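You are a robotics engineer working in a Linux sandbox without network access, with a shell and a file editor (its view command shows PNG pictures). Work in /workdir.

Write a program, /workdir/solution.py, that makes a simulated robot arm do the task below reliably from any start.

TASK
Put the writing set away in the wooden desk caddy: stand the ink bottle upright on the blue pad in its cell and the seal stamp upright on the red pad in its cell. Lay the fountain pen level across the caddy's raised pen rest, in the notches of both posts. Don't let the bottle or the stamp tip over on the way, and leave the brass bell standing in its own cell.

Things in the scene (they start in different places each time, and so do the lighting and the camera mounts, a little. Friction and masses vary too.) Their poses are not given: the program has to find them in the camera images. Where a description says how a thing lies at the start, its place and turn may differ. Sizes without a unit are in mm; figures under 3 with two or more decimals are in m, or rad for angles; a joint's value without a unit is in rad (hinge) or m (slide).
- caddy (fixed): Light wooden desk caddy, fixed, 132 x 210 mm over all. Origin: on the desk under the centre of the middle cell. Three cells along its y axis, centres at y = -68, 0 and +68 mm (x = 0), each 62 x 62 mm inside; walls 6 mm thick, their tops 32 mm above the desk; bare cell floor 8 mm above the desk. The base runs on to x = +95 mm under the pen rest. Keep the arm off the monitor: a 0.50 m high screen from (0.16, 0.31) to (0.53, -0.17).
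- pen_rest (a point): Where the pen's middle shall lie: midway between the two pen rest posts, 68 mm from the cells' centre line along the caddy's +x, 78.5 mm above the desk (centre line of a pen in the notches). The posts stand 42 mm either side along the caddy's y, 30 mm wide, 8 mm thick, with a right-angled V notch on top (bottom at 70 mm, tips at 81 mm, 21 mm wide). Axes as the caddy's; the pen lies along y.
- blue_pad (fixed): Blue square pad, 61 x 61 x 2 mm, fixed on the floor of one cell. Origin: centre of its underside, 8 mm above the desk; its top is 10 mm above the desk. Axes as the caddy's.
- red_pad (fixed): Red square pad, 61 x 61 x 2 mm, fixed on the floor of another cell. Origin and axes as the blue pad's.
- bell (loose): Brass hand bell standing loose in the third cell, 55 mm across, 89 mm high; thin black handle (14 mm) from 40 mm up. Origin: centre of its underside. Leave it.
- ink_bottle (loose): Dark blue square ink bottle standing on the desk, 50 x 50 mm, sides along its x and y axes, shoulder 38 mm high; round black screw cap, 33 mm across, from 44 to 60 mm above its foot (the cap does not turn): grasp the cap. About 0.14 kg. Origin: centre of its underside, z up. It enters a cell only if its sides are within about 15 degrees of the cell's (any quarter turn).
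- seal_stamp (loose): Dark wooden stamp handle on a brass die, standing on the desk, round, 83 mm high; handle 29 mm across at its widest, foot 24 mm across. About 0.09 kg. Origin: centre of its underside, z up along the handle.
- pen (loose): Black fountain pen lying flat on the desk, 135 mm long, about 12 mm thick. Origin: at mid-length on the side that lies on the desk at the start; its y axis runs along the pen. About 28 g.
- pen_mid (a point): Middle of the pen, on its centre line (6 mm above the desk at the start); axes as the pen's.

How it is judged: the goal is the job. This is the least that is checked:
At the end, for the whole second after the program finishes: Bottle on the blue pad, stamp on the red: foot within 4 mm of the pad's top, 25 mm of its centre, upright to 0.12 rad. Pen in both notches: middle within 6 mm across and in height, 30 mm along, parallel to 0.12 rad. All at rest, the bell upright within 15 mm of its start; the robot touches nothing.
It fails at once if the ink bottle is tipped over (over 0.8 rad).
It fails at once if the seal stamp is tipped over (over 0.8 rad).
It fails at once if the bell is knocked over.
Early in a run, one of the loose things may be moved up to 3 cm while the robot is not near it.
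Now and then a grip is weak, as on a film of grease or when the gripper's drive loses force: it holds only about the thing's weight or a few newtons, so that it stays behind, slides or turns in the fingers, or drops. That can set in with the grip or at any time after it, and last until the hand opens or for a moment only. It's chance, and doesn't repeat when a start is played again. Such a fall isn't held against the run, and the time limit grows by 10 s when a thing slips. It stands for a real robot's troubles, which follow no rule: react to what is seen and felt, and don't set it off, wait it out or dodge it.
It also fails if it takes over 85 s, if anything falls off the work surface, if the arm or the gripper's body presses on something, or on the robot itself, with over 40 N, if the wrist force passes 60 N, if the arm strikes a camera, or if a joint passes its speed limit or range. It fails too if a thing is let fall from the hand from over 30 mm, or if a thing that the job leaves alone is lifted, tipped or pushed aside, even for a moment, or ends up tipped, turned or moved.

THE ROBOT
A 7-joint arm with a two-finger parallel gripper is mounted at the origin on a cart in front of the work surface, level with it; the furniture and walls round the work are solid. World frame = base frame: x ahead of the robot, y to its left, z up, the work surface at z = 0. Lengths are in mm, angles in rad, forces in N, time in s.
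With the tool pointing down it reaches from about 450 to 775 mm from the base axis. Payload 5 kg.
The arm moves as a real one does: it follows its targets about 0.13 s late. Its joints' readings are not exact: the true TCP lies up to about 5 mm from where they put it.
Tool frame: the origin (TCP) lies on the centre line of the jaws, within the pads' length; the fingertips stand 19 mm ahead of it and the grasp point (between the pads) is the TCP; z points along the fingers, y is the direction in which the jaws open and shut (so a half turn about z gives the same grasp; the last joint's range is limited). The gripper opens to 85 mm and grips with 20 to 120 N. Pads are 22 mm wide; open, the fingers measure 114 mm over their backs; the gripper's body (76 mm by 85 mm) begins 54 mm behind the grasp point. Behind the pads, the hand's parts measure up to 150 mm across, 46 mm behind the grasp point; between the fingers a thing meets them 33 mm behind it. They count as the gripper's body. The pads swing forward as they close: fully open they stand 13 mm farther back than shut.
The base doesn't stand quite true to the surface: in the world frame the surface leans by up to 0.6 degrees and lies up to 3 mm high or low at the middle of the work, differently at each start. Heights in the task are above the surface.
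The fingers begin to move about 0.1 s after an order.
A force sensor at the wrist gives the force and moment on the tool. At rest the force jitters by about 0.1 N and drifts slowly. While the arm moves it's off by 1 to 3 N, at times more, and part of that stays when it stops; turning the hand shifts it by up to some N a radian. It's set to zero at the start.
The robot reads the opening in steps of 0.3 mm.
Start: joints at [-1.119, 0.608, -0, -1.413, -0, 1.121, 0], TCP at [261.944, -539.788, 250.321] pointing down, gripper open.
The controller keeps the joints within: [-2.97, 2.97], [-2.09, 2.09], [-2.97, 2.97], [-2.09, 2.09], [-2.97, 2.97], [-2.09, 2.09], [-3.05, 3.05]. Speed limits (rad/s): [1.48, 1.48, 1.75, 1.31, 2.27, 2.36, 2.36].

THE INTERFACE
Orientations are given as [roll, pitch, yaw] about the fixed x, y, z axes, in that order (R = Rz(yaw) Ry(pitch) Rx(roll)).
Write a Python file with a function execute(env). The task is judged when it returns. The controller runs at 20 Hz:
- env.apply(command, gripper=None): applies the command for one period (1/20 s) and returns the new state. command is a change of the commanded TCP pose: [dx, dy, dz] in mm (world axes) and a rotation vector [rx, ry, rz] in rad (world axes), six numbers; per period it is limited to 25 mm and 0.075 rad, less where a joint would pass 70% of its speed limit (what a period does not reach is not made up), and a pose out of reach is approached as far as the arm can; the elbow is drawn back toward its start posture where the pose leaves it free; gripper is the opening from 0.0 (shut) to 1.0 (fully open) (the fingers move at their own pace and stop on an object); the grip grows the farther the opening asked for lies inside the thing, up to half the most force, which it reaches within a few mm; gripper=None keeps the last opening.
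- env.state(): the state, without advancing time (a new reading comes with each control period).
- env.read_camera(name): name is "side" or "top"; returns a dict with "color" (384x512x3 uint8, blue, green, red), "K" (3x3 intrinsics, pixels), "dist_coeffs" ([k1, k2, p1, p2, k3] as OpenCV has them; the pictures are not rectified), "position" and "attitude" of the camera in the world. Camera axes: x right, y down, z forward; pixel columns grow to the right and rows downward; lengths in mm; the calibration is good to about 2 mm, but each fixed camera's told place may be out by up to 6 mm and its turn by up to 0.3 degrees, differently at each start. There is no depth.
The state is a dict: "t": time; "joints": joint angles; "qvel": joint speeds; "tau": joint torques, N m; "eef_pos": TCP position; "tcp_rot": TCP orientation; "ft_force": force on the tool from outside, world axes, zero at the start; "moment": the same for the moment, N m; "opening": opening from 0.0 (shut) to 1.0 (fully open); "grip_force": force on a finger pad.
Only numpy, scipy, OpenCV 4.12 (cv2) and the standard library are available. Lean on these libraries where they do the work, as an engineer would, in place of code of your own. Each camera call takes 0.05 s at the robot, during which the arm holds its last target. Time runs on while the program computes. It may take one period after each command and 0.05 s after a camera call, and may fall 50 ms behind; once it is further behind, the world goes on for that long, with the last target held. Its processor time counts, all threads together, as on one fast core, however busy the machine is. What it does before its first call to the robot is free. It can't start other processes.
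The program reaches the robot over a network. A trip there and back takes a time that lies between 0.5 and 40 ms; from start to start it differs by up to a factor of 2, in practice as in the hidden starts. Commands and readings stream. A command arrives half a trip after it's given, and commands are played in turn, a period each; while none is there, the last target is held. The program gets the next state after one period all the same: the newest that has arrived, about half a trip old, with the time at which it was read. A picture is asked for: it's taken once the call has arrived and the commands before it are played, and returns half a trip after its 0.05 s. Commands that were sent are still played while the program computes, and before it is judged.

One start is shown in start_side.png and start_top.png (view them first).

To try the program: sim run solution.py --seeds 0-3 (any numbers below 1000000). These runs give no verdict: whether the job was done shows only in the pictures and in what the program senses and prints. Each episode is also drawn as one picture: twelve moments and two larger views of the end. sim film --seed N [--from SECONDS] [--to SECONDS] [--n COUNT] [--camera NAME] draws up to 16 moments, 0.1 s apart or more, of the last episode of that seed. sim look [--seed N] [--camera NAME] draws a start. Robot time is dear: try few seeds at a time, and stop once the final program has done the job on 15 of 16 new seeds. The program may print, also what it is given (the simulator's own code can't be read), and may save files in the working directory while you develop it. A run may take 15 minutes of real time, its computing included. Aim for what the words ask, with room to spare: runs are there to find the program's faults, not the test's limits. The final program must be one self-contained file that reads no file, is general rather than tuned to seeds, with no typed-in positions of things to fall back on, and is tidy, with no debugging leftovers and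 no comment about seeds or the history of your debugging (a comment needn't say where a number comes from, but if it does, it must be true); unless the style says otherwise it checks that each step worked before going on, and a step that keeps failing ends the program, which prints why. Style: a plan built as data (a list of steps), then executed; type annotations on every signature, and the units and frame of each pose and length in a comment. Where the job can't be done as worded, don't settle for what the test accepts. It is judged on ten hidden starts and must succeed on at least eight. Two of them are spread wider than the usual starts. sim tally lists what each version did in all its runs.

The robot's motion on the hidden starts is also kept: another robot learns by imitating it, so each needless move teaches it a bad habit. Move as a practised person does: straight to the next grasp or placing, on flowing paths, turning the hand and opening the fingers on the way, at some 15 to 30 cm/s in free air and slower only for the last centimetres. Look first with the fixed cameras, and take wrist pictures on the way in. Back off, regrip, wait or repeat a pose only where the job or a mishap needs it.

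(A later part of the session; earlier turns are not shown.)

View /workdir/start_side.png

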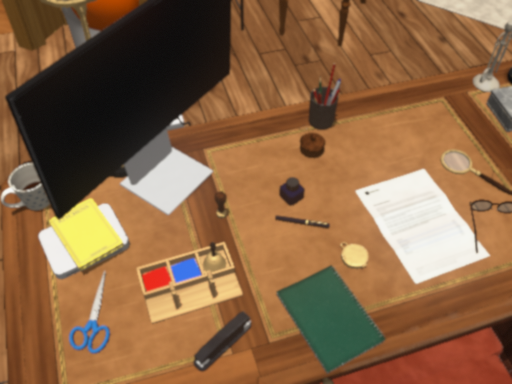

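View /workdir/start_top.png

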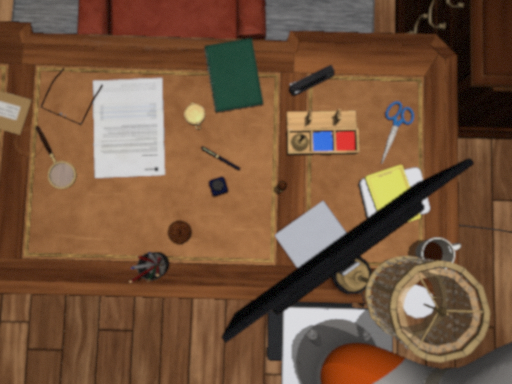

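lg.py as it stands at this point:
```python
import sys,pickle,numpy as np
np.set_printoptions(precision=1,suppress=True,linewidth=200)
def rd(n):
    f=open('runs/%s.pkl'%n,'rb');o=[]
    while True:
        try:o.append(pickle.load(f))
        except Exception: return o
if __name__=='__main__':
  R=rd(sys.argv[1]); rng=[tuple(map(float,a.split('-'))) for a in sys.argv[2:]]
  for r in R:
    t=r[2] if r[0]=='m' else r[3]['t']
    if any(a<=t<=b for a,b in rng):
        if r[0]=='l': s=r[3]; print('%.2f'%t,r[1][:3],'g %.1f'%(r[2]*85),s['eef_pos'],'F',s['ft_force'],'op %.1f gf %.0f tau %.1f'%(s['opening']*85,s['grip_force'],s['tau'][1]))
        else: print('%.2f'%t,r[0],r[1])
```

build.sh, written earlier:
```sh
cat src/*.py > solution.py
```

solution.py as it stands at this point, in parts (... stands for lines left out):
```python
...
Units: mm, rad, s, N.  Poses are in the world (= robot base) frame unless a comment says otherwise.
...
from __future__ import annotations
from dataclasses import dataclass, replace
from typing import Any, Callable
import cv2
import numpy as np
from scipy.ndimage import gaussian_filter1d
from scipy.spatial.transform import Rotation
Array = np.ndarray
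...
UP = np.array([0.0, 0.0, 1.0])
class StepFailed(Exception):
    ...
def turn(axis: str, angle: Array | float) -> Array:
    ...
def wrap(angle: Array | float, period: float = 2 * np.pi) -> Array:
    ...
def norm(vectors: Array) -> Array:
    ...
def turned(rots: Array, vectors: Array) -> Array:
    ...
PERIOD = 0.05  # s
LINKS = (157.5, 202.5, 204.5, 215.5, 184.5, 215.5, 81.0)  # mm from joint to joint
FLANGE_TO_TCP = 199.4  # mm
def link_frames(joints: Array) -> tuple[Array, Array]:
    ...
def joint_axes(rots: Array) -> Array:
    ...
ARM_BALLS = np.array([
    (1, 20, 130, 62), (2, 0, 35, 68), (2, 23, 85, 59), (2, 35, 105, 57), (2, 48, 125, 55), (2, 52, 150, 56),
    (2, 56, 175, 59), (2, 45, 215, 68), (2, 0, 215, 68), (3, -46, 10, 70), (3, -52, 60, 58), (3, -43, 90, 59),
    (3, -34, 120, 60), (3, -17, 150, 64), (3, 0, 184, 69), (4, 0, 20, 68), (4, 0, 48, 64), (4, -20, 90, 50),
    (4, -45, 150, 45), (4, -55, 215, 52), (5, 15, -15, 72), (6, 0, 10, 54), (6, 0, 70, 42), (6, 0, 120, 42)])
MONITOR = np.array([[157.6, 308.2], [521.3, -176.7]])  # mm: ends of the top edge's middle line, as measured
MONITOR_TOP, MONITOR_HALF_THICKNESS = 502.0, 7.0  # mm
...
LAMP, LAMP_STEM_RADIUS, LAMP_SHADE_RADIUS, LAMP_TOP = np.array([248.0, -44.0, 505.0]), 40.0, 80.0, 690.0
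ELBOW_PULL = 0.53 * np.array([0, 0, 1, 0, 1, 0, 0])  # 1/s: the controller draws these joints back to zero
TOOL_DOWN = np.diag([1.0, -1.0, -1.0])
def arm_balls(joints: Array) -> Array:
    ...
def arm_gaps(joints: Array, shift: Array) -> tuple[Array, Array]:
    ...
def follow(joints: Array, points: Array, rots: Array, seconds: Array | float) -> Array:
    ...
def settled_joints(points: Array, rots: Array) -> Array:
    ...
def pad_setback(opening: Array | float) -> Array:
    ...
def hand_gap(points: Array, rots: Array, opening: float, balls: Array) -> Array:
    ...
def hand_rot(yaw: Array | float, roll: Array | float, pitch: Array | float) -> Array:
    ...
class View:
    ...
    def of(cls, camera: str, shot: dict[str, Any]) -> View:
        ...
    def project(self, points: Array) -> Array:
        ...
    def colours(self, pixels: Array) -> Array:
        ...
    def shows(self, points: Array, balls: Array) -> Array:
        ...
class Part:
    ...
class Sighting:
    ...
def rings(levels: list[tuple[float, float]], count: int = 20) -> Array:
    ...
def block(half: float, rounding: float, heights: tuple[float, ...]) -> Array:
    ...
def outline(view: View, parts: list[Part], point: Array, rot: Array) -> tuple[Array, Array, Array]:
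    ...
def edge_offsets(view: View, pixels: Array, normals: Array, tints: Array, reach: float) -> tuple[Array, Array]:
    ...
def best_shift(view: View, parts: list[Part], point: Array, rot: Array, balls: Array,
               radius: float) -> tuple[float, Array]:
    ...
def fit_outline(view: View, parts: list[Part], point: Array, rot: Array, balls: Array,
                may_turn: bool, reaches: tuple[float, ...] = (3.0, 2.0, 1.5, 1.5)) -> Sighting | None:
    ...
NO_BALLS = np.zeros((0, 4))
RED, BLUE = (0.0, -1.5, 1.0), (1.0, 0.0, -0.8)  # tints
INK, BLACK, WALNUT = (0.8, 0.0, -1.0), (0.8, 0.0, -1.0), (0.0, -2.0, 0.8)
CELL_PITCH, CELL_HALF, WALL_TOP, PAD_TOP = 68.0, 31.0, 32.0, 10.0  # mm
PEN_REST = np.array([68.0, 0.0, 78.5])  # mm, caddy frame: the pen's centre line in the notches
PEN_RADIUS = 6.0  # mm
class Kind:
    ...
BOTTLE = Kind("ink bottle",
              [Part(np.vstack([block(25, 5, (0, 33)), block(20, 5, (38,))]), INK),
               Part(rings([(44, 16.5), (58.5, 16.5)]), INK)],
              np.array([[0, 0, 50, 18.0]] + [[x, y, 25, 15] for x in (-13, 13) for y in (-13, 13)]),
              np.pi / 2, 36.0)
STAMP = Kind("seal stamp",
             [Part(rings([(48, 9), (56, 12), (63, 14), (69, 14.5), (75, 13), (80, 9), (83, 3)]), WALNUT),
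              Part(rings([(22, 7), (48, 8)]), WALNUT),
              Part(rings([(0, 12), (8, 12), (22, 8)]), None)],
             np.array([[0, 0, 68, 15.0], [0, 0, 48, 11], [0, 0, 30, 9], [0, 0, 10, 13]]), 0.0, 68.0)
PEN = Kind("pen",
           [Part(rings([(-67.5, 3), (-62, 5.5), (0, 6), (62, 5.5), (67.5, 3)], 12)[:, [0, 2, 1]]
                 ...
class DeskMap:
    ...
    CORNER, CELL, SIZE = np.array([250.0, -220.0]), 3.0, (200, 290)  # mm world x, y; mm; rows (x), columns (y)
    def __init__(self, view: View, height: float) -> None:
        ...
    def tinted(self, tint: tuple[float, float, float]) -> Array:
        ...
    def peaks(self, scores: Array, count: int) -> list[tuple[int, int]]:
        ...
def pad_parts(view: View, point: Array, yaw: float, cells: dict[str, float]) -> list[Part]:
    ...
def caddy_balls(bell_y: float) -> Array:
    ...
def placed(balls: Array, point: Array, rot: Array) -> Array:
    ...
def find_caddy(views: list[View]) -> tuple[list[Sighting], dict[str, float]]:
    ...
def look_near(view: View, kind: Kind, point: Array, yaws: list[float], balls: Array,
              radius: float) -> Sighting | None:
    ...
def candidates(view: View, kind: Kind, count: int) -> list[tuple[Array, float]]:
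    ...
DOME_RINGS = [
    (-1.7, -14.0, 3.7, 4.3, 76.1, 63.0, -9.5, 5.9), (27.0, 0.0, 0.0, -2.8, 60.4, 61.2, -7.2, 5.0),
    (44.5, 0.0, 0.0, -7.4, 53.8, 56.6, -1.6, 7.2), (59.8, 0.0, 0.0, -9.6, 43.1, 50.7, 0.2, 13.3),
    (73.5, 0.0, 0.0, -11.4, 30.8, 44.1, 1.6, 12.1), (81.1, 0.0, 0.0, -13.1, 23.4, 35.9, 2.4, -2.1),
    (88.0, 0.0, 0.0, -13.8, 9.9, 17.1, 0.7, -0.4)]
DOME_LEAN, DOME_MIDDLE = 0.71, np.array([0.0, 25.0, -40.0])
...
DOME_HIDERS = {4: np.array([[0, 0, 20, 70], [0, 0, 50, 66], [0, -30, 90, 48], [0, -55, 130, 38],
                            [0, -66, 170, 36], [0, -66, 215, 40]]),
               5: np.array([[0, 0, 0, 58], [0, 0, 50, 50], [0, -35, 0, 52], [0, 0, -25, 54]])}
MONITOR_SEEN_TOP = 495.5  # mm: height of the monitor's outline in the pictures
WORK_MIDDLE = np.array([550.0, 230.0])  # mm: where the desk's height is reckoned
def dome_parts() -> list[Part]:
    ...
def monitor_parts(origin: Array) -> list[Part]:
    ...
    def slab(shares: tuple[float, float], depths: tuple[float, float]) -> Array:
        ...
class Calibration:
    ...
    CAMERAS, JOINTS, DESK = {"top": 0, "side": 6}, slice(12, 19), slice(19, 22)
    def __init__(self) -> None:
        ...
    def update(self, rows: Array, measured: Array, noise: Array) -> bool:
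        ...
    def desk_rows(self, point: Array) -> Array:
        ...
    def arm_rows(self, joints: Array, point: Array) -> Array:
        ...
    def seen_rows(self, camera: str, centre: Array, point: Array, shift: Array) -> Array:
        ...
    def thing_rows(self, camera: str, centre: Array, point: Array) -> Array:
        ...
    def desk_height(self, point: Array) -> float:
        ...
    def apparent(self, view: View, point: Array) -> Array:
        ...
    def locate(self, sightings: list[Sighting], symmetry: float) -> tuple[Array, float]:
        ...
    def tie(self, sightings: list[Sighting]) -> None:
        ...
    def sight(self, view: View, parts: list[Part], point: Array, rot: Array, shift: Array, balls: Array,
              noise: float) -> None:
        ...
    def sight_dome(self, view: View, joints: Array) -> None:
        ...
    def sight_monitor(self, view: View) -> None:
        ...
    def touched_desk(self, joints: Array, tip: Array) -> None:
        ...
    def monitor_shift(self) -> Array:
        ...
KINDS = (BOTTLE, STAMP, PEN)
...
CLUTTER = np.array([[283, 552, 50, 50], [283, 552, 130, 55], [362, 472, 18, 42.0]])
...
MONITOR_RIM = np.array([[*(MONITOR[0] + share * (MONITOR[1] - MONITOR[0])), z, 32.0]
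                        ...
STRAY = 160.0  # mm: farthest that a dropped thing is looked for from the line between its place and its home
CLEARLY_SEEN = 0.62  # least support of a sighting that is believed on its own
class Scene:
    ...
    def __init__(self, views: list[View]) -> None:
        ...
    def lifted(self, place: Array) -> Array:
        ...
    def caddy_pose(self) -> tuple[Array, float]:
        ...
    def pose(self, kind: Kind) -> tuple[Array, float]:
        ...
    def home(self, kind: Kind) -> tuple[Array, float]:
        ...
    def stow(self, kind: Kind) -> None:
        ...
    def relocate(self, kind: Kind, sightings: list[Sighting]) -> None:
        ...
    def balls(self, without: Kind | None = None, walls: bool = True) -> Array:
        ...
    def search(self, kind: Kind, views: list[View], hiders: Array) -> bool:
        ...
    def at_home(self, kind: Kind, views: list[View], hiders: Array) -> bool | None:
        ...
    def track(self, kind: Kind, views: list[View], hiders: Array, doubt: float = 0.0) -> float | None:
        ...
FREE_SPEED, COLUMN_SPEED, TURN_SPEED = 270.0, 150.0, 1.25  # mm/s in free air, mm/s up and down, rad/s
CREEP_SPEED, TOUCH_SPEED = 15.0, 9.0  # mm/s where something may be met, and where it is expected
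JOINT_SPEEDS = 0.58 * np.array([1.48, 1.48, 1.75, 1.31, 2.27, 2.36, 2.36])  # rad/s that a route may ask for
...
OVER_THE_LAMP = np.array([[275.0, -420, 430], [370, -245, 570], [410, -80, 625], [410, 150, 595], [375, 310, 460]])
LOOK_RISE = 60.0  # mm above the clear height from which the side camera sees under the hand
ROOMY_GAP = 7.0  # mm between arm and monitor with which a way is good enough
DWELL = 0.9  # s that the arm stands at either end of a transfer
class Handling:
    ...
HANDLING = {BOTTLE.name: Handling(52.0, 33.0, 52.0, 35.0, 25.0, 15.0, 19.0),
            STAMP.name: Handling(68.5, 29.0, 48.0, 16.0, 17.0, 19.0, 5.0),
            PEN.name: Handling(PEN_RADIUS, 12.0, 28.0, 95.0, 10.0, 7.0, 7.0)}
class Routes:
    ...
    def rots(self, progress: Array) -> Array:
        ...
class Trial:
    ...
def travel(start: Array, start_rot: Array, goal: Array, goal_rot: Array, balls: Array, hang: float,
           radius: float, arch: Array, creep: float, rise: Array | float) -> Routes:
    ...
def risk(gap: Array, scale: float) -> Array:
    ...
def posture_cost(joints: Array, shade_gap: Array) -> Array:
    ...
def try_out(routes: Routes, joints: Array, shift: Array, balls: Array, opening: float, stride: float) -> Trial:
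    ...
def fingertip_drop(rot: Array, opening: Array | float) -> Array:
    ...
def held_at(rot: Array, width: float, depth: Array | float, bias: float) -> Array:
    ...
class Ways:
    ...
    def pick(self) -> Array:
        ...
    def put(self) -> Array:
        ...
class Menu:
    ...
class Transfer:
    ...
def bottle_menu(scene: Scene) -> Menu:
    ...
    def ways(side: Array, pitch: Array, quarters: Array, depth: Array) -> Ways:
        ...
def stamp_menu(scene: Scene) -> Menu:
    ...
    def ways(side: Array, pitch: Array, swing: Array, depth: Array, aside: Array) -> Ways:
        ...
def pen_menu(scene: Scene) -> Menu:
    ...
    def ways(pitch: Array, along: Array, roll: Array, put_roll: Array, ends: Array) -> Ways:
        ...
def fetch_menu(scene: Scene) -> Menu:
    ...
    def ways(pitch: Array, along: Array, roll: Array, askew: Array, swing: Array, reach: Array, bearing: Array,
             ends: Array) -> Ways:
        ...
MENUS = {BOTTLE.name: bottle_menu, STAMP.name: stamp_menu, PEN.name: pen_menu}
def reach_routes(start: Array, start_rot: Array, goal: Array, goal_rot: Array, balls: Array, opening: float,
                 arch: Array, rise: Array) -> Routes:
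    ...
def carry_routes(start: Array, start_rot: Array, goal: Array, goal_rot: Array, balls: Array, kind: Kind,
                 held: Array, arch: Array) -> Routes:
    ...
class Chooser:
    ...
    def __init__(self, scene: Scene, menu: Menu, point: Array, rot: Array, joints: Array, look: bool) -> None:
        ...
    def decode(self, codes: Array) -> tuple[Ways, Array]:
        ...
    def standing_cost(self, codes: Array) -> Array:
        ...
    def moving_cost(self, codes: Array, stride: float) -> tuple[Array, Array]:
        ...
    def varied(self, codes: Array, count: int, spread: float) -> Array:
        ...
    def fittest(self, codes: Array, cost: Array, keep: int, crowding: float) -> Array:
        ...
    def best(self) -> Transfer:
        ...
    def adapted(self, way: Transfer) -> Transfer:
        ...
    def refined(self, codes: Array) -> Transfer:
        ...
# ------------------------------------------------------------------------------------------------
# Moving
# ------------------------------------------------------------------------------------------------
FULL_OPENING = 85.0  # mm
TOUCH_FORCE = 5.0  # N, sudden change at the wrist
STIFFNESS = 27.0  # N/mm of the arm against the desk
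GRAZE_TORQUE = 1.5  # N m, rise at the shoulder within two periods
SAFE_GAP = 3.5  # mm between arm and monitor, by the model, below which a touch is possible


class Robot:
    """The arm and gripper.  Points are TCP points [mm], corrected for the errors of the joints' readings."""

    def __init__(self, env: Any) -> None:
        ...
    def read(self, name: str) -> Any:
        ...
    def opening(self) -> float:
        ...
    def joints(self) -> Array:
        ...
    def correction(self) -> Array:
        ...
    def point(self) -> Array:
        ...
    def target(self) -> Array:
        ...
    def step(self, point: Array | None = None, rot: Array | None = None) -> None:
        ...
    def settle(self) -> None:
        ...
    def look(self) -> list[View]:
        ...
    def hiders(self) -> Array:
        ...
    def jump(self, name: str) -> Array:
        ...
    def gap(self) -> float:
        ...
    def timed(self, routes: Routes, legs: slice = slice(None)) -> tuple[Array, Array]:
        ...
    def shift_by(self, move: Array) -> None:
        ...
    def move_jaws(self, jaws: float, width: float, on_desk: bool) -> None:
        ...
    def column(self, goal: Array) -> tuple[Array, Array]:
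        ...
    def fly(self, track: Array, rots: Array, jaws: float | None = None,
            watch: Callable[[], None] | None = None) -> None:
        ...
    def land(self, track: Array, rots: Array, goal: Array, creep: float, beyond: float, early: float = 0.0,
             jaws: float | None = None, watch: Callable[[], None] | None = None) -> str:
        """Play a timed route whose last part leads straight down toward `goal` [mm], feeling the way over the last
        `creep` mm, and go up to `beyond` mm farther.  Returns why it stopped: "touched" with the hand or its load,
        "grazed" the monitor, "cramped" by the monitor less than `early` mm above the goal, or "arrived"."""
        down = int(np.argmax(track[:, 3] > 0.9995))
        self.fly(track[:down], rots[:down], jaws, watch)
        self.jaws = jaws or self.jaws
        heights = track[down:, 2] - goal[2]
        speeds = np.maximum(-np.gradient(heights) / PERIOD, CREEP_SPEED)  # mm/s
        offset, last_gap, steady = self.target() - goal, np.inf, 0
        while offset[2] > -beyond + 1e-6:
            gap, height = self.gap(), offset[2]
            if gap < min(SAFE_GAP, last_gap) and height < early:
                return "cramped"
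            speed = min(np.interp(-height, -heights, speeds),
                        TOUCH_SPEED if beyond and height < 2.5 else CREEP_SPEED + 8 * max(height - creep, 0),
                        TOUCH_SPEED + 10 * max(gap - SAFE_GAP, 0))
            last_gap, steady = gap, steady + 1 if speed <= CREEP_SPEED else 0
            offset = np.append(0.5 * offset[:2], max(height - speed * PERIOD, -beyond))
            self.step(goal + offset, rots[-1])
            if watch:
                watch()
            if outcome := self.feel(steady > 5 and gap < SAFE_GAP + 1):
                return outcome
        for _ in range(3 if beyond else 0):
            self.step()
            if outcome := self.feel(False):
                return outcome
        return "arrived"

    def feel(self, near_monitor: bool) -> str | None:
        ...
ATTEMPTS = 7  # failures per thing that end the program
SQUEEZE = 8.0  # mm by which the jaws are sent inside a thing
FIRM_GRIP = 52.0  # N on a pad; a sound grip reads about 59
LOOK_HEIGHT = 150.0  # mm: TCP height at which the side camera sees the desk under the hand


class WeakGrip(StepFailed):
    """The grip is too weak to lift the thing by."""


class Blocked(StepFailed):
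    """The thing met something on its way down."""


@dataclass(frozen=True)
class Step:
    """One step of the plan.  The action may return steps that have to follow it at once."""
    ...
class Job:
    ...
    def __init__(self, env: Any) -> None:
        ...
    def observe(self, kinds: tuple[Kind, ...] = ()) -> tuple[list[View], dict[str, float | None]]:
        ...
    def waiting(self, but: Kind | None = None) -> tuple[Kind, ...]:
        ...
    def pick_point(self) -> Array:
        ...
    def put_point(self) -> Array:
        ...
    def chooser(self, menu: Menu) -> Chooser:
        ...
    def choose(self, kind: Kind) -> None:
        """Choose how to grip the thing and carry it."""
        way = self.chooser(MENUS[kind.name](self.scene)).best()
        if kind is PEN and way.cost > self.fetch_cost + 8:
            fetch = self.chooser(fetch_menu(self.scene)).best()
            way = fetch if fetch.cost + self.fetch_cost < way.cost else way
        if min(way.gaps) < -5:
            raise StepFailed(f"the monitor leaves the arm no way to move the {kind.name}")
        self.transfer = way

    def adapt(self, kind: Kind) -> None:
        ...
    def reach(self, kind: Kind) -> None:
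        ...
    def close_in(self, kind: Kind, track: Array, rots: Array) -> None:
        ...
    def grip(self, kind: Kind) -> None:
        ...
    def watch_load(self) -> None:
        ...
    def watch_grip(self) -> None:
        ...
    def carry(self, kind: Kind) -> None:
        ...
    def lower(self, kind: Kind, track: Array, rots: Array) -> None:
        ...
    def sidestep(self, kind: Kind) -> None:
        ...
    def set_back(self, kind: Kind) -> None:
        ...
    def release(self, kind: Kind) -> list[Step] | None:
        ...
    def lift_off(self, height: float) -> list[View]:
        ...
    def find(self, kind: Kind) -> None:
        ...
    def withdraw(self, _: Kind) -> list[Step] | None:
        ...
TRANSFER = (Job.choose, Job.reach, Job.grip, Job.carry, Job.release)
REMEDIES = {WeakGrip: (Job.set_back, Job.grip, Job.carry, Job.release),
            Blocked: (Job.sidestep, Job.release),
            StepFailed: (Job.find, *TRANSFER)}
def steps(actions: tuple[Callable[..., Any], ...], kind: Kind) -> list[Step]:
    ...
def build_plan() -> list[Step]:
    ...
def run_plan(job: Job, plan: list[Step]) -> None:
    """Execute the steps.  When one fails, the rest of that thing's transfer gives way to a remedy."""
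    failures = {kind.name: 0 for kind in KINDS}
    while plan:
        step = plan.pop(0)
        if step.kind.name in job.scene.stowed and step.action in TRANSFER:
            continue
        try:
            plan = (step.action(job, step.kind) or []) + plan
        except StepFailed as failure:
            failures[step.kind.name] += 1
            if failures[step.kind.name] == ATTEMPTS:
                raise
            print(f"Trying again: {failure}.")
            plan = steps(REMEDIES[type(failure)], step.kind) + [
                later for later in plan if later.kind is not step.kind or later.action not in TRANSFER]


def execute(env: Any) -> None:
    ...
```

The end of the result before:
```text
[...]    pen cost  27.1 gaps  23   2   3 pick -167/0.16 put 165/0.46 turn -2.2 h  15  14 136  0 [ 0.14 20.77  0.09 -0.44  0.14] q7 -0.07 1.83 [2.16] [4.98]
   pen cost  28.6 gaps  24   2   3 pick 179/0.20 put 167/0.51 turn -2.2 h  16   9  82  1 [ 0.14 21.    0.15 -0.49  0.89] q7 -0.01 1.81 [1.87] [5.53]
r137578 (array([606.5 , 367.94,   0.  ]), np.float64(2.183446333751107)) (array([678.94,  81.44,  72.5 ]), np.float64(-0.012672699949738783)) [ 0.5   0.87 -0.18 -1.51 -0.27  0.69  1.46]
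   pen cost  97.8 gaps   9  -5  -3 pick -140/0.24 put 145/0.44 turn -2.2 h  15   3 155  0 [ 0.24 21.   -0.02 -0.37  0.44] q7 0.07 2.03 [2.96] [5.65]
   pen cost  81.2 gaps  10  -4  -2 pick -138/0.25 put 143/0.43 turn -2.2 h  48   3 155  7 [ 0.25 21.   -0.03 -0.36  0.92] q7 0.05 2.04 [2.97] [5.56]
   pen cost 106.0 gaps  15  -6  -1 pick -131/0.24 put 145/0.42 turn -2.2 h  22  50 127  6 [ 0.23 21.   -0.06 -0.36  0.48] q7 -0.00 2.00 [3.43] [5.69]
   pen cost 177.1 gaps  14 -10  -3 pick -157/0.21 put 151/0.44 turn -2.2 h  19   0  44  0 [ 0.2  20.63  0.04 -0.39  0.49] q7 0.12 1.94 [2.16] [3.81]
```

```bash
cd /workdir && python3 lg.py r132989 16.2-18.1 | awk '{print $1,$NF}' | tr '\n' ';'; echo; sim tally | tail -14
```

```text
16.20 -69.2;16.25 -69.2;16.30 -69.2;16.35 -69.2;16.40 -69.3;16.45 -69.3;16.50 -69.3;16.55 -69.3;16.60 -69.3;16.65 -69.3;16.70 -69.4;16.75 -69.4;16.80 -69.4;16.85 -69.4;16.85 release;16.90 -69.7;16.95 -69.8;17.00 -68.4;17.07 top;17.12 side;17.18 -67.9;17.18 choose;17.18 reach;17.39 -67.8;17.44 -68.1;17.49 -69.4;17.54 -71.0;17.59 -72.9;17.64 -74.4;17.69 -75.3;17.74 -75.4;17.79 -74.7;17.84 -73.8;17.89 -72.5;17.94 -71.2;17.99 -69.7;18.04 -68.1;18.09 -66.4;
versions 1-6: 20 runs
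version 7, e3.py: 1 runs, on seeds 3; peak wrist force 2 N, highest fall 0 mm, largest shift of a thing to be left alone 0 mm
version 8, e4.py: 1 runs, on seeds 12; peak wrist force 2 N, highest fall 0 mm, largest shift of a thing to be left alone 0 mm
version 9, e4.py: 1 runs, on seeds 1; peak wrist force 2 N, highest fall 0 mm, largest shift of a thing to be left alone 0 mm
version 10, e4.py: 1 runs, on seeds 1; peak wrist force 3 N, highest fall 0 mm, largest shift of a thing to be left alone 0 mm
version 11, e5.py: 10 runs, on seeds 16-25; peak wrist force 2 N, highest fall 0 mm, largest shift of a thing to be left alone 0 mm
version 12, dev.py: 1 runs, on seeds 8; peak wrist force 40 N, highest fall 0 mm, largest shift of a thing to be left alone 0 mm
version 13, dev.py: 4 runs, on seeds 0-3; peak wrist force 18 N, highest fall 1 mm, largest shift of a thing to be left alone 0 mm
version 14, dev.py: 4 runs, on seeds 4,9,14-15; peak wrist force 23 N, highest fall 0 mm, largest shift of a thing to be left alone 0 mm
version 15, dev.py: 4 runs, on seeds 7,9,14-15; peak wrist force 37 N, highest fall 7 mm, largest shift of a thing to be left alone 0 mm
version 16, dev.py: 8 runs, on seeds 5-6,10-13,15-16; peak wrist force 25 N, highest fall 1 mm, largest shift of a thing to be left alone 0 mm
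version 17, inj.py: 3 runs, on seeds 14-15,17; peak wrist force 25 N, highest fall 4 mm, largest shift of a thing to be left alone 0 mm
version 18, dev.py: 8 runs, on seeds 100-107; peak wrist force 28 N, highest fall 3 mm, largest shift of a thing to be left alone 0 mm
The program as it stands hasn't run.
```

```bash
cd /workdir && python3 - <<'EOF'
def sub(f,a,b):
    s=open(f).read(); assert s.count(a)==1,(f,a,s.count(a)); open(f,'w').write(s.replace(a,b))
g='src/g_plan.py'; j='src/i_job.py'; h='src/h_robot.py'; f='src/f_scene.py'
sub(h,"SAFE_GAP = 3.5  # mm between arm and monitor, by the model, below which a touch is possible","SAFE_GAP, LEAST_GAP = 3.5, 2.0  # mm between arm and monitor, by the model: to feel the way from, and to keep")
sub(h,"gap < min(SAFE_GAP, last_gap)","gap < min(LEAST_GAP, last_gap)")
sub(j,'''class Blocked(StepFailed):''','''class OutOfReach(StepFailed):
    """The arm cannot get there; trying again would not help."""


class Blocked(StepFailed):''')
sub(j,'raise StepFailed(f"the monitor leaves','raise OutOfReach(f"the monitor leaves')
sub(j,"if failures[step.kind.name] == ATTEMPTS:","if failures[step.kind.name] == ATTEMPTS or type(failure) not in REMEDIES:")
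EOF
sh build.sh; cat src/f_scene.py src/h_robot.py src/i_job.py; awk 'length>120{print FILENAME": "FNR}' solution.py; python3 -m pyflakes solution.py 2>&1 | head
```

```text
# ------------------------------------------------------------------------------------------------
# What is known of the scene
# ------------------------------------------------------------------------------------------------
KINDS = (BOTTLE, STAMP, PEN)
# Fixed clutter that stands high enough to matter (pencil cup, wooden pot): centre and radius [mm].
CLUTTER = np.array([[283, 552, 50, 50], [283, 552, 130, 55], [362, 472, 18, 42.0]])
# The monitor's rim, which would otherwise be taken for a pen: centre and radius [mm].
MONITOR_RIM = np.array([[*(MONITOR[0] + share * (MONITOR[1] - MONITOR[0])), z, 32.0]
                        for share in np.linspace(0, 1, 14) for z in np.linspace(120, MONITOR_TOP, 10)
                        if share in (0, 1) or z in (120, MONITOR_TOP)])
STRAY = 160.0  # mm: farthest that a dropped thing is looked for from the line between its place and its home
CLEARLY_SEEN = 0.62  # least support of a sighting that is believed on its own


class Scene:
    """The caddy and the loose things.  A place is x, y and the height above the desk [mm];
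    a point is in the world frame."""

    def __init__(self, views: list[View]) -> None:
        self.calibration = Calibration()
        self.caddy, self.cells = find_caddy(views)
        self.calibration.tie(self.caddy)
        self.sightings: dict[str, list[Sighting]] = {}
        self.assumed: dict[str, tuple[Array, float]] = {}  # place and yaw [rad] at which the hand has left a thing
        self.stowed: set[str] = set()
        for view in views:
            self.calibration.sight_monitor(view)
        for kind in KINDS:
            if not self.search(kind, views, NO_BALLS):
                raise StepFailed(f"the {kind.name} is not to be seen")
            self.calibration.tie(self.sightings[kind.name])

    def lifted(self, place: Array) -> Array:
        """The point [mm] of a place."""
        return place + self.calibration.desk_height(place) * UP

    def caddy_pose(self) -> tuple[Array, float]:
        """The caddy's place [mm] and yaw [rad]."""
        return self.calibration.locate(self.caddy, 0.0)

    def pose(self, kind: Kind) -> tuple[Array, float]:
        """A thing's place [mm] and yaw [rad]."""
        return self.assumed.get(kind.name) or self.calibration.locate(self.sightings[kind.name], kind.symmetry)

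    def home(self, kind: Kind) -> tuple[Array, float]:
        """The place [mm] and yaw [rad] at which a thing is put away."""
        place, yaw = self.caddy_pose()
        spot = PEN_REST - PEN_RADIUS * UP if kind is PEN else np.array(
            [0.0, self.cells["blue" if kind is BOTTLE else "red"], PAD_TOP])
        return place + turn("z", yaw) @ spot, yaw

    def stow(self, kind: Kind) -> None:
        """Note that a thing has been put away."""
        self.assumed[kind.name] = self.home(kind)
        self.stowed.add(kind.name)

    def relocate(self, kind: Kind, sightings: list[Sighting]) -> None:
        """Note where a thing is seen on the desk."""
        self.sightings[kind.name] = sightings
        self.assumed.pop(kind.name, None)
        self.stowed.discard(kind.name)

    def balls(self, without: Kind | None = None, walls: bool = True) -> Array:
        """The room (n, 4) [mm] taken by everything on the desk but one thing."""
        place, yaw = self.caddy_pose()
        rim = [[x, y, WALL_TOP - 6, 6] for x in (-34, 34) for y in np.linspace(-102, 102, 10)]
        rim += [[x, y, WALL_TOP - 6, 6] for x in (-11, 11) for y in (-102, -34, 34, 102)]
        fixed = np.vstack([caddy_balls(self.cells["bell"])] + [rim] * walls)
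        groups = [CLUTTER, placed(fixed, self.lifted(place), turn("z", yaw))]
        for kind in KINDS:
            if kind is not without and kind.name in self.sightings:
                place, yaw = self.pose(kind)
                groups.append(placed(kind.balls, self.lifted(place), turn("z", yaw)))
        return np.vstack(groups)

    def search(self, kind: Kind, views: list[View], hiders: Array) -> bool:
        """Look for a thing all over the desk, outside the caddy; `hiders` (n, 4) [mm] block the view."""
        (caddy, caddy_yaw), hiders = self.caddy_pose(), np.vstack([hiders, MONITOR_RIM])
        way = np.linspace(self.pose(kind)[0], self.home(kind)[0], 12) if kind.name in self.sightings else None
        found = []
        for view in views:
            if any(score > CLEARLY_SEEN and len(seen) == len(views) for score, seen in found):
                break
            for spot, yaw in candidates(view, kind, 5):
                if (np.abs((spot - caddy) @ turn("z", caddy_yaw) - [29, 0, 0])[:2] < [76, 115]).all():
                    continue
                if way is not None and norm((way - spot)[:, :2]).min() > STRAY:
                    continue
                first = look_near(view, kind, spot, [yaw], hiders, 6)
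                if not first or first.support < 0.45:
                    continue
                place, _ = self.calibration.locate([first], kind.symmetry)
                seen = [first if other is view else
                        look_near(other, kind, self.calibration.apparent(other, place), [first.yaw], hiders, 6)
                        for other in views]
                seen = [one for one in seen if one and one.visible > 0.4]
                if seen:
                    found.append((sum(one.support for one in seen) / (len(seen) + 0.25), seen))
        score, seen = max(found, key=lambda entry: entry[0], default=(0.0, []))
        if score < 0.52:
            return False
        self.relocate(kind, [one for one in seen if one.support > 0.5])
        return True

    def at_home(self, kind: Kind, views: list[View], hiders: Array) -> bool | None:
        """Whether a thing is seen where it is put away, darker than any shadow on the caddy; None if that is hidden."""
        home, yaw = self.home(kind)
        spots = kind.balls[kind.balls[:, 2] > (20 if kind is STAMP else 0), :3]
        span = (-8, -4, 0, 4, 8) if kind is STAMP else (-4, 0, 4)  # mm
        verdicts = []
        for view in views:
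            middle, dark = self.calibration.apparent(view, home), 0.56 * np.median(view.image[::8, ::8, 2])
            for points in (middle + (spots + [x, y, 0]) @ turn("z", yaw).T for x in span for y in span):
                shown = view.shows(points, hiders)
                if shown.mean() > 0.5:
                    verdicts.append(np.mean(view.colours(view.project(points[shown])[None]).max(axis=2) < dark) > 0.55)
        return any(verdicts) if verdicts else None

    def track(self, kind: Kind, views: list[View], hiders: Array, doubt: float = 0.0) -> float | None:
        """Look for a thing near its last pose: how far [mm] it has moved, or None if it is not seen.  To be believed
        somewhere else, it needs `doubt` more support than usual."""
        place, yaw = self.pose(kind)
        hiders = np.vstack([hiders, self.balls(kind, walls=False)[len(CLUTTER):]])
        turns = {BOTTLE.name: 0.26 * np.arange(-3, 3), PEN.name: 0.13 * np.arange(-4, 5)}.get(kind.name, np.zeros(1))
        for radius, yaws, least in ((3, [yaw], CLEARLY_SEEN + 0.1), (42, yaw + turns, CLEARLY_SEEN + doubt)):
            seen = [look_near(view, kind, self.calibration.apparent(view, place), list(yaws), hiders, radius)
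                    for view in views]
            seen = sorted((one for one in seen if one and one.visible > 0.5 and one.support > least),
                          key=lambda one: -one.support * one.visible)
            if seen:
                break
        else:
            return None
        best, best_yaw = self.calibration.locate(seen[:1], kind.symmetry)
        shift = (best - place) @ turn("z", yaw) * [1, 0.4 if kind is PEN else 1, 1]  # a pen's ends show poorly
        moved = norm(shift) + 15 * abs(wrap(best_yaw - yaw, kind.symmetry or 2 * np.pi))
        if moved < 4 and kind.name not in self.assumed:
            return 0.0
        self.relocate(kind, [one for one in seen if norm(self.calibration.locate([one], kind.symmetry)[0] - best) < 5])
        return float(moved)


# ------------------------------------------------------------------------------------------------
# Moving
# ------------------------------------------------------------------------------------------------
FULL_OPENING = 85.0  # mm
TOUCH_FORCE = 5.0  # N, sudden change at the wrist
STIFFNESS = 27.0  # N/mm of the arm against the desk
GRAZE_TORQUE = 1.5  # N m, rise at the shoulder within two periods
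SAFE_GAP, LEAST_GAP = 3.5, 2.0  # mm between arm and monitor, by the model: to feel the way from, and to keep


class Robot:
    """The arm and gripper.  Points are TCP points [mm], corrected for the errors of the joints' readings."""

    def __init__(self, env: Any) -> None:
        self.env = env
        self.states = [env.state()]
        self.calibration = Calibration()
        self.sent = np.array(self.states[-1]["eef_pos"], float)  # the commanded point, as the controller has it
        self.rot = Rotation.from_euler("xyz", self.states[-1]["tcp_rot"]).as_matrix()  # commanded
        self.jaws = FULL_OPENING  # mm, commanded
        self.touch: tuple[Array, Array] | None = None  # the last: a point [mm] on its line of action, its force [N]

    def read(self, name: str) -> Any:
        """The newest reading of that name."""
        return self.states[-1][name]

    def opening(self) -> float:
        """The jaws' opening [mm]."""
        return self.read("opening") * FULL_OPENING

    def joints(self) -> Array:
        """The joints [rad], corrected."""
        return self.read("joints") + self.calibration.errors[Calibration.JOINTS]

    def correction(self) -> Array:
        """How far [mm] the TCP is from where the joints' readings put it."""
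        return self.calibration.arm_rows(self.read("joints"), self.read("eef_pos")) @ self.calibration.errors

    def point(self) -> Array:
        """Where the TCP is."""
        return self.read("eef_pos") + self.correction()

    def target(self) -> Array:
        """Where the TCP has been sent."""
        return self.sent + self.correction()

    def step(self, point: Array | None = None, rot: Array | None = None) -> None:
        """Spend one period going to a pose; by default, the pose last sent."""
        move = np.zeros(3) if point is None else point - self.target()
        rot = self.rot if rot is None else rot
        spin = Rotation.from_matrix(rot @ self.rot.T).as_rotvec()
        self.states.append(self.env.apply(np.concatenate([move, spin]), self.jaws / FULL_OPENING))
        self.sent, self.rot = self.sent + move, rot

    def settle(self) -> None:
        """Let the arm come to rest, and take over any part of a move that the controller did not make."""
        for _ in range(12):
            self.step()
            if norm(self.read("eef_pos") - self.states[-2]["eef_pos"]) < 0.35:
                break
        rot = Rotation.from_euler("xyz", self.read("tcp_rot")).as_matrix()
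        if norm(self.read("eef_pos") - self.sent) > 1.2 or Rotation.from_matrix(rot @ self.rot.T).magnitude() > 0.012:
            for _ in range(3):
                self.step()
            self.sent = np.array(self.read("eef_pos"), float)
            self.rot = Rotation.from_euler("xyz", self.read("tcp_rot")).as_matrix()

    def look(self) -> list[View]:
        """The top and side views."""
        return [View.of(camera, self.env.read_camera(camera)) for camera in Calibration.CAMERAS]

    def hiders(self) -> Array:
        """Balls (n, 4) [mm] that cover the arm and the hand."""
        half = self.opening() / 2
        hand = [[0, 0, -75, 46]] + [[0, side * y, z, radius] for side in (-1, 1) for y, z, radius in (
            (half + 4, 8, 14), (half + 9, -12, 17), (half + 17, -35, 23), (50, -65, 24))]
        return np.vstack([np.column_stack([arm_balls(self.joints()), ARM_BALLS[:, 3] + 6]),
                          placed(np.array(hand), self.point(), self.rot)])

    def jump(self, name: str) -> Array:
        """The newest reading of that name less its recent level."""
        return self.read(name) - np.median([state[name] for state in self.states[-7:-1]], axis=0)

    def gap(self) -> float:
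        """The gap [mm] that the arm will have to the monitor at the pose sent."""
        joints = follow(self.joints()[None], self.target()[None], self.rot[None], 0.1)
        return float(arm_gaps(joints, self.calibration.monitor_shift())[0][0])

    def timed(self, routes: Routes, legs: slice = slice(None)) -> tuple[Array, Array]:
        """One route, or some of its legs, as poses per period: x, y, z [mm] and progress (m, 4), and rotations
        (m, 3, 3).  Corners are rounded and the ends eased."""
        seconds = try_out(routes, self.joints()[None], np.zeros(3), CLUTTER, 0.0, 40.0).seconds[0][legs]
        nodes = np.column_stack([routes.nodes[0], routes.progress[0]])[legs.start:][:len(seconds) + 1]
        times = np.concatenate([[0], np.cumsum(seconds + 1e-6)])
        ticks = np.arange(-0.2, times[-1] + 0.25, PERIOD)
        track = gaussian_filter1d(np.column_stack([np.interp(ticks, times, column) for column in nodes.T]),
                                  2.2, axis=0, mode="nearest", truncate=2.0)
        return track, routes.rots(track[:, 3:])[:, 0]

    def shift_by(self, move: Array) -> None:
        """Move the TCP straight by `move` [mm]."""
        start, count = self.target(), int(1.5 * norm(move) / FREE_SPEED / PERIOD) + 5
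        for share in np.arange(1, count + 1) / count:
            self.step(start + move * share ** 2 * (3 - 2 * share))

    def move_jaws(self, jaws: float, width: float, on_desk: bool) -> None:
        """Open or close the jaws to `jaws` [mm] about a thing `width` mm wide.  The pads swing as they move, so
        `on_desk` the hand follows to keep the fingertips just off the desk."""
        start = max(self.jaws, width)
        tips = self.target() + (0.5 - fingertip_drop(self.rot, start)) * UP
        for opening in np.linspace(start, jaws, int(abs(jaws - start) / 4.5) + 2)[1:]:
            self.jaws = opening
            self.step(tips + fingertip_drop(self.rot, max(opening, width)) * UP if on_desk else None)

    def column(self, goal: Array) -> tuple[Array, Array]:
        """A timed route, as from `timed`, straight down to `goal` [mm]."""
        return np.column_stack([goal + np.outer([COLUMN_SPEED * PERIOD, 0], UP), np.ones(2)]), np.array([self.rot] * 2)

    def fly(self, track: Array, rots: Array, jaws: float | None = None,
            watch: Callable[[], None] | None = None) -> None:
        """Play a timed route.  The jaws go to `jaws` [mm] once the hand is clear; `watch` is called each period."""
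        for pose, rot in zip(track, rots):
            if jaws is not None and pose[3] > 0.03:
                self.jaws = jaws
            self.step(pose[:3], rot)
            if watch:
                watch()

    def land(self, track: Array, rots: Array, goal: Array, creep: float, beyond: float, early: float = 0.0,
< truncated lines 272-303 >
...he arm has "grazed" the monitor."""
        force, moment, point = self.jump("ft_force"), self.jump("moment"), self.point()
        if force[2] > TOUCH_FORCE or norm(force) > 2 * TOUCH_FORCE:
            self.touch = (point - FLANGE_TO_TCP * self.rot[:, 2] + 1000 * np.cross(force, moment) / (force @ force),
                          force)
            self.step(point + 2.0 * UP)
            self.step(point + force[2] / STIFFNESS * UP)
            return "touched"
        before, last = np.diff([state["tau"][1] for state in self.states[-3:]])
        growing = before + last > GRAZE_TORQUE and last > before - 0.15  # after braking, it dies down instead
        if near_monitor and growing and force[2] < 1.0:
            self.touch = None
            self.calibration.monitor_rise += float(arm_gaps(self.joints(), self.calibration.monitor_shift())[0]) + 1
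            self.step(point + 2.5 * UP)
            return "grazed"
        return None


# ------------------------------------------------------------------------------------------------
# The job
# ------------------------------------------------------------------------------------------------
ATTEMPTS = 7  # failures per thing that end the program
SQUEEZE = 8.0  # mm by which the jaws are sent inside a thing
FIRM_GRIP = 52.0  # N on a pad; a sound grip reads about 59
LOOK_HEIGHT = 150.0  # mm: TCP height at which the side camera sees the desk under the hand


class WeakGrip(StepFailed):
    """The grip is too weak to lift the thing by."""


class OutOfReach(StepFailed):
    """The arm cannot get there; trying again would not help."""


class Blocked(StepFailed):
    """The thing met something on its way down."""


@dataclass(frozen=True)
class Step:
    """One step of the plan.  The action may return steps that have to follow it at once."""
    action: Callable[[Job, Kind], list[Step] | None]
    kind: Kind


class Job:
    """The actions of the job.  Each raises StepFailed if it did not work."""

    def __init__(self, env: Any) -> None:
        self.robot = Robot(env)
        self.scene = Scene(self.robot.look())
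        self.robot.calibration = self.scene.calibration
        self.confirmed: set[str] = set()  # things seen at rest since the arm set out
        self.transfer: Transfer | None = None
        self.fetch_cost = 18.0  # of the second transfer that a fetch makes necessary

    def observe(self, kinds: tuple[Kind, ...] = ()) -> tuple[list[View], dict[str, float | None]]:
        """With the arm at rest: refine the calibration and see how far [mm] the given things have moved."""
        views = self.robot.look()
        for view in views:
            self.scene.calibration.sight_dome(view, self.robot.read("joints"))
        moves = {kind.name: self.scene.track(kind, views, self.robot.hiders(), 0.15 * (kind.name in self.confirmed))
                 for kind in kinds}
        self.confirmed |= {name for name, move in moves.items() if move is not None}
        return views, moves

    def waiting(self, but: Kind | None = None) -> tuple[Kind, ...]:
        """The things still on the desk."""
        return tuple(kind for kind in KINDS if kind.name not in self.scene.stowed and kind is not but)

    def pick_point(self) -> Array:
        """The TCP point [mm] for picking up."""
        way = self.transfer
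        return self.scene.lifted(self.scene.pose(way.kind)[0]) + way.pick_offset - way.pick_rot @ way.held

    def put_point(self) -> Array:
        """The TCP point [mm] for putting down."""
        way = self.transfer
        return self.scene.lifted(self.scene.home(way.kind)[0]) + way.put_offset - way.put_rot @ way.held

    def chooser(self, menu: Menu) -> Chooser:
        """A search of that menu, from where the arm stands."""
        return Chooser(self.scene, menu, self.robot.target(), self.robot.rot, self.robot.joints(),
                       menu.kind.name not in self.confirmed)

    def choose(self, kind: Kind) -> None:
        """Choose how to grip the thing and carry it."""
        way = self.chooser(MENUS[kind.name](self.scene)).best()
        if kind is PEN and way.cost > self.fetch_cost + 8:
            fetch = self.chooser(fetch_menu(self.scene)).best()
            way = fetch if fetch.cost + self.fetch_cost < way.cost else way
        if min(way.gaps) < -5:
            raise OutOfReach(f"the monitor leaves the arm no way to move the {kind.name}")
        self.transfer = way

    def adapt(self, kind: Kind) -> None:
        """The thing has moved: keep to the way chosen if that still leaves room."""
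        old = self.transfer
        if old.stows:
            self.transfer = self.chooser(MENUS[kind.name](self.scene)).adapted(old)
        if not old.stows or self.transfer.cost > old.cost + 3:
            self.choose(kind)

    def reach(self, kind: Kind) -> None:
        """Bring the open jaws round the thing.  If it has not been seen lately, look on the way down."""
        robot = self.robot
        heights = self.transfer.heights[:2]
        for _ in range(2):
            way = self.transfer
            routes = reach_routes(robot.target()[None], robot.rot[None], self.pick_point()[None], way.pick_rot[None],
                                  self.scene.balls(), way.opening, *heights[:, None])
            if kind.name in self.confirmed:
                break
            robot.fly(*robot.timed(routes, slice(-2)), way.opening)
            robot.settle()
            moves = self.observe(self.waiting())[1]
            if moves[kind.name] is None:
                raise StepFailed(f"the {kind.name} is not where it was")
            heights = np.zeros(2)
            if moves[kind.name]:
                self.adapt(kind)
                heights = self.transfer.heights[:2]
        self.close_in(kind, *robot.timed(routes))

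    def close_in(self, kind: Kind, track: Array, rots: Array) -> None:
        """Play a timed route to the grasp.  For the pen it ends with the fingertips on the desk."""
        robot = self.robot
        creep, beyond = (4.0, 7.0) if kind is PEN else (0.0, 0.0)
        outcome = robot.land(track, rots, self.pick_point(), creep, beyond, jaws=self.transfer.opening)
        high = robot.target()[2] - self.pick_point()[2]
        if high > (8 if kind is not PEN else 6 if outcome == "touched" else 3):
            raise StepFailed(f"the arm {outcome} something {high:.0f} mm above the {kind.name}")
        if outcome == "touched" and kind is PEN:
            robot.step()
            tip = robot.sent - fingertip_drop(robot.rot, robot.opening()) * UP
            self.scene.calibration.touched_desk(robot.read("joints"), tip)

    def grip(self, kind: Kind) -> None:
        """Close the jaws and check that the thing is firmly between them."""
        robot, way, width = self.robot, self.transfer, HANDLING[kind.name].width
        robot.move_jaws(width - SQUEEZE, width, on_desk=kind is PEN)
        self.observe()
        robot.step()
        if not -0.7 * SQUEEZE < robot.opening() - width < (5 if way.stows else 20):
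            raise StepFailed(f"the jaws closed to {robot.opening():.0f} mm on the {kind.name}")
        if robot.read("grip_force") < FIRM_GRIP:
            raise WeakGrip(f"the grip on the {kind.name} is weak")
        spot = self.scene.lifted(self.scene.pose(kind)[0]) + way.pick_offset
        way.held = (spot - robot.point()) @ robot.rot * [1, 0, 1]

    def watch_load(self) -> None:
        """Fail as soon as the jaws close on nothing."""
        robot, kind = self.robot, self.transfer.kind
        if robot.read("grip_force") < FIRM_GRIP and robot.opening() < HANDLING[kind.name].width - 0.5 * SQUEEZE:
            raise StepFailed(f"the {kind.name} slipped from the jaws")

    def watch_grip(self) -> None:
        """As `watch_load`; fail too if the grip goes weak while the thing is still above where it stood."""
        self.watch_load()
        if self.robot.read("grip_force") < FIRM_GRIP and norm((self.robot.target() - self.pick_point())[:2]) < 8:
            raise WeakGrip(f"the grip on the {self.transfer.kind.name} went weak")

    def carry(self, kind: Kind) -> None:
        """Carry the thing over and lower it until it is felt to rest."""
        robot, way = self.robot, self.transfer
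        goal = self.put_point() + way.heights[3] * UP
        routes = carry_routes(robot.target()[None], robot.rot[None], goal[None], way.put_rot[None],
                              self.scene.balls(kind), kind, way.held[None], way.heights[2:3])
        self.lower(kind, *robot.timed(routes))

    def lower(self, kind: Kind, track: Array, rots: Array) -> None:
        """Play a timed route to where the thing is put down."""
        robot, handling = self.robot, HANDLING[kind.name]
        outcome = robot.land(track, rots, self.put_point(), handling.creep, 5.0, handling.drop, watch=self.watch_grip)
        high = robot.target()[2] - self.put_point()[2]
        if high > (handling.slack if outcome == "touched" else handling.drop + 7):
            raise Blocked(f"the {kind.name} stopped {high:.0f} mm above its rest")

    def sidestep(self, kind: Kind) -> None:
        """Lift the thing off what it has met, move it away from there and lower it again."""
        robot, way = self.robot, self.transfer
        if robot.touch:
            point, force = robot.touch
            lever = robot.point() + robot.rot @ way.held - HANDLING[kind.name].grip_height * UP - point
            across = turn("z", self.scene.home(kind)[1])[:, 0]
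            away = across * (across @ force) if kind is PEN else lever - force * lever[2] / max(force[2], 1.0)
            away = away * [1, 1, 0] * 4.0 / max(norm(away), 1.0)
            way.put_offset = way.put_offset + away
            robot.shift_by(3 * UP + away)
        self.lower(kind, *robot.column(self.put_point()))

    def set_back(self, kind: Kind) -> None:
        """Lower the thing to where it stood and open the jaws for a new grip."""
        robot, way = self.robot, self.transfer
        goal = self.pick_point()
        robot.land(*robot.column(goal), goal, HANDLING[kind.name].creep / 2, 0.0, watch=self.watch_load)
        robot.move_jaws(way.opening, HANDLING[kind.name].width, on_desk=kind is PEN)
        self.close_in(kind, *robot.column(self.pick_point()))

    def release(self, kind: Kind) -> list[Step] | None:
        """Open the jaws, and meanwhile look at what is still to do."""
        robot, way, width = self.robot, self.transfer, HANDLING[kind.name].width
        robot.move_jaws(width + 12, width, on_desk=not way.stows)
        self.observe(self.waiting(kind))
        robot.step()
        if robot.opening() < width + 5:
            raise StepFailed(f"the jaws did not let go of the {kind.name}")
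        if way.stows:
            self.scene.stow(kind)
            return None
        lie = robot.rot[:, 0] * [1, 1, 0] / norm(robot.rot[:2, 0])
        middle = robot.point() + robot.rot @ way.held - lie * (lie @ robot.rot @ way.pick_rot.T @ way.pick_offset)
        self.scene.assumed[kind.name] = (middle * [1, 1, 0], np.arctan2(-lie[0], lie[1]))
        self.confirmed.discard(kind.name)
        self.fetch_cost *= 3
        return steps(TRANSFER, kind)

    def lift_off(self, height: float) -> list[View]:
        """Draw the open hand up to at least `height` [mm], slanting as the pads do, and look."""
        robot = self.robot
        rise, slant = max(height - robot.target()[2], 20), UP - robot.rot[:, 1] * robot.rot[2, 1]
        robot.shift_by(rise * UP + min(rise, 50) * (slant / slant[2] - UP))
        robot.settle()
        return self.observe()[0]

    def find(self, kind: Kind) -> None:
        """Let go, lift the hand off, and find the thing wherever it is now."""
        robot, scene = self.robot, self.scene
        robot.jaws = max(robot.jaws, HANDLING[kind.name].opening)
        over_home = norm((robot.target() - scene.home(kind)[0])[:2]) < 60
        views = self.lift_off(LOOK_HEIGHT + HANDLING[kind.name].grip_height / 2)
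        for moved_aside in (False, True):
            if over_home and scene.at_home(kind, views, robot.hiders()):
                scene.stow(kind)
                return
            if scene.track(kind, views, robot.hiders()) is not None:
                self.confirmed.add(kind.name)
                return
            self.confirmed.discard(kind.name)
            if scene.search(kind, views, robot.hiders()):
                return
            if not moved_aside:
                robot.shift_by(OVER_THE_LAMP[-1] - robot.target())
                robot.settle()
                views = self.observe()[0]
        raise StepFailed(f"the {kind.name} is neither in its place nor to be found on the desk")

    def withdraw(self, _: Kind) -> list[Step] | None:
        """Lift the hand clear and see that each thing has stayed in its place; go back for one that has not."""
        views = self.lift_off(LOOK_HEIGHT)
        for kind in KINDS:
            if self.scene.at_home(kind, views, self.robot.hiders()) is False:
                if self.scene.search(kind, views, self.robot.hiders()):
                    self.confirmed.discard(kind.name)
                    return steps((*TRANSFER, Job.withdraw), kind)
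                print(f"The {kind.name} was put down in its place, but the cameras do not show it there.")
        return None


TRANSFER = (Job.choose, Job.reach, Job.grip, Job.carry, Job.release)
REMEDIES = {WeakGrip: (Job.set_back, Job.grip, Job.carry, Job.release),
            Blocked: (Job.sidestep, Job.release),
            StepFailed: (Job.find, *TRANSFER)}


def steps(actions: tuple[Callable[..., Any], ...], kind: Kind) -> list[Step]:
    """Those actions, for one thing."""
    return [Step(action, kind) for action in actions]


def build_plan() -> list[Step]:
    """The whole job.  The pen comes last, as it lies in the hand's way to the cells."""
    return [step for kind in KINDS for step in steps(TRANSFER, kind)] + [Step(Job.withdraw, PEN)]


def run_plan(job: Job, plan: list[Step]) -> None:
    """Execute the steps.  When one fails, the rest of that thing's transfer gives way to a remedy."""
    failures = {kind.name: 0 for kind in KINDS}
    while plan:
        step = plan.pop(0)
        if step.kind.name in job.scene.stowed and step.action in TRANSFER:
            continue
        try:
            plan = (step.action(job, step.kind) or []) + plan
        except StepFailed as failure:
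            failures[step.kind.name] += 1
            if failures[step.kind.name] == ATTEMPTS or type(failure) not in REMEDIES:
                raise
            print(f"Trying again: {failure}.")
            plan = steps(REMEDIES[type(failure)], step.kind) + [
                later for later in plan if later.kind is not step.kind or later.action not in TRANSFER]


def execute(env: Any) -> None:
    """Do the job, or print why it could not be done."""
    try:
        run_plan(Job(env), build_plan())
    except StepFailed as failure:
        print(f"Giving up: {failure}.")
```

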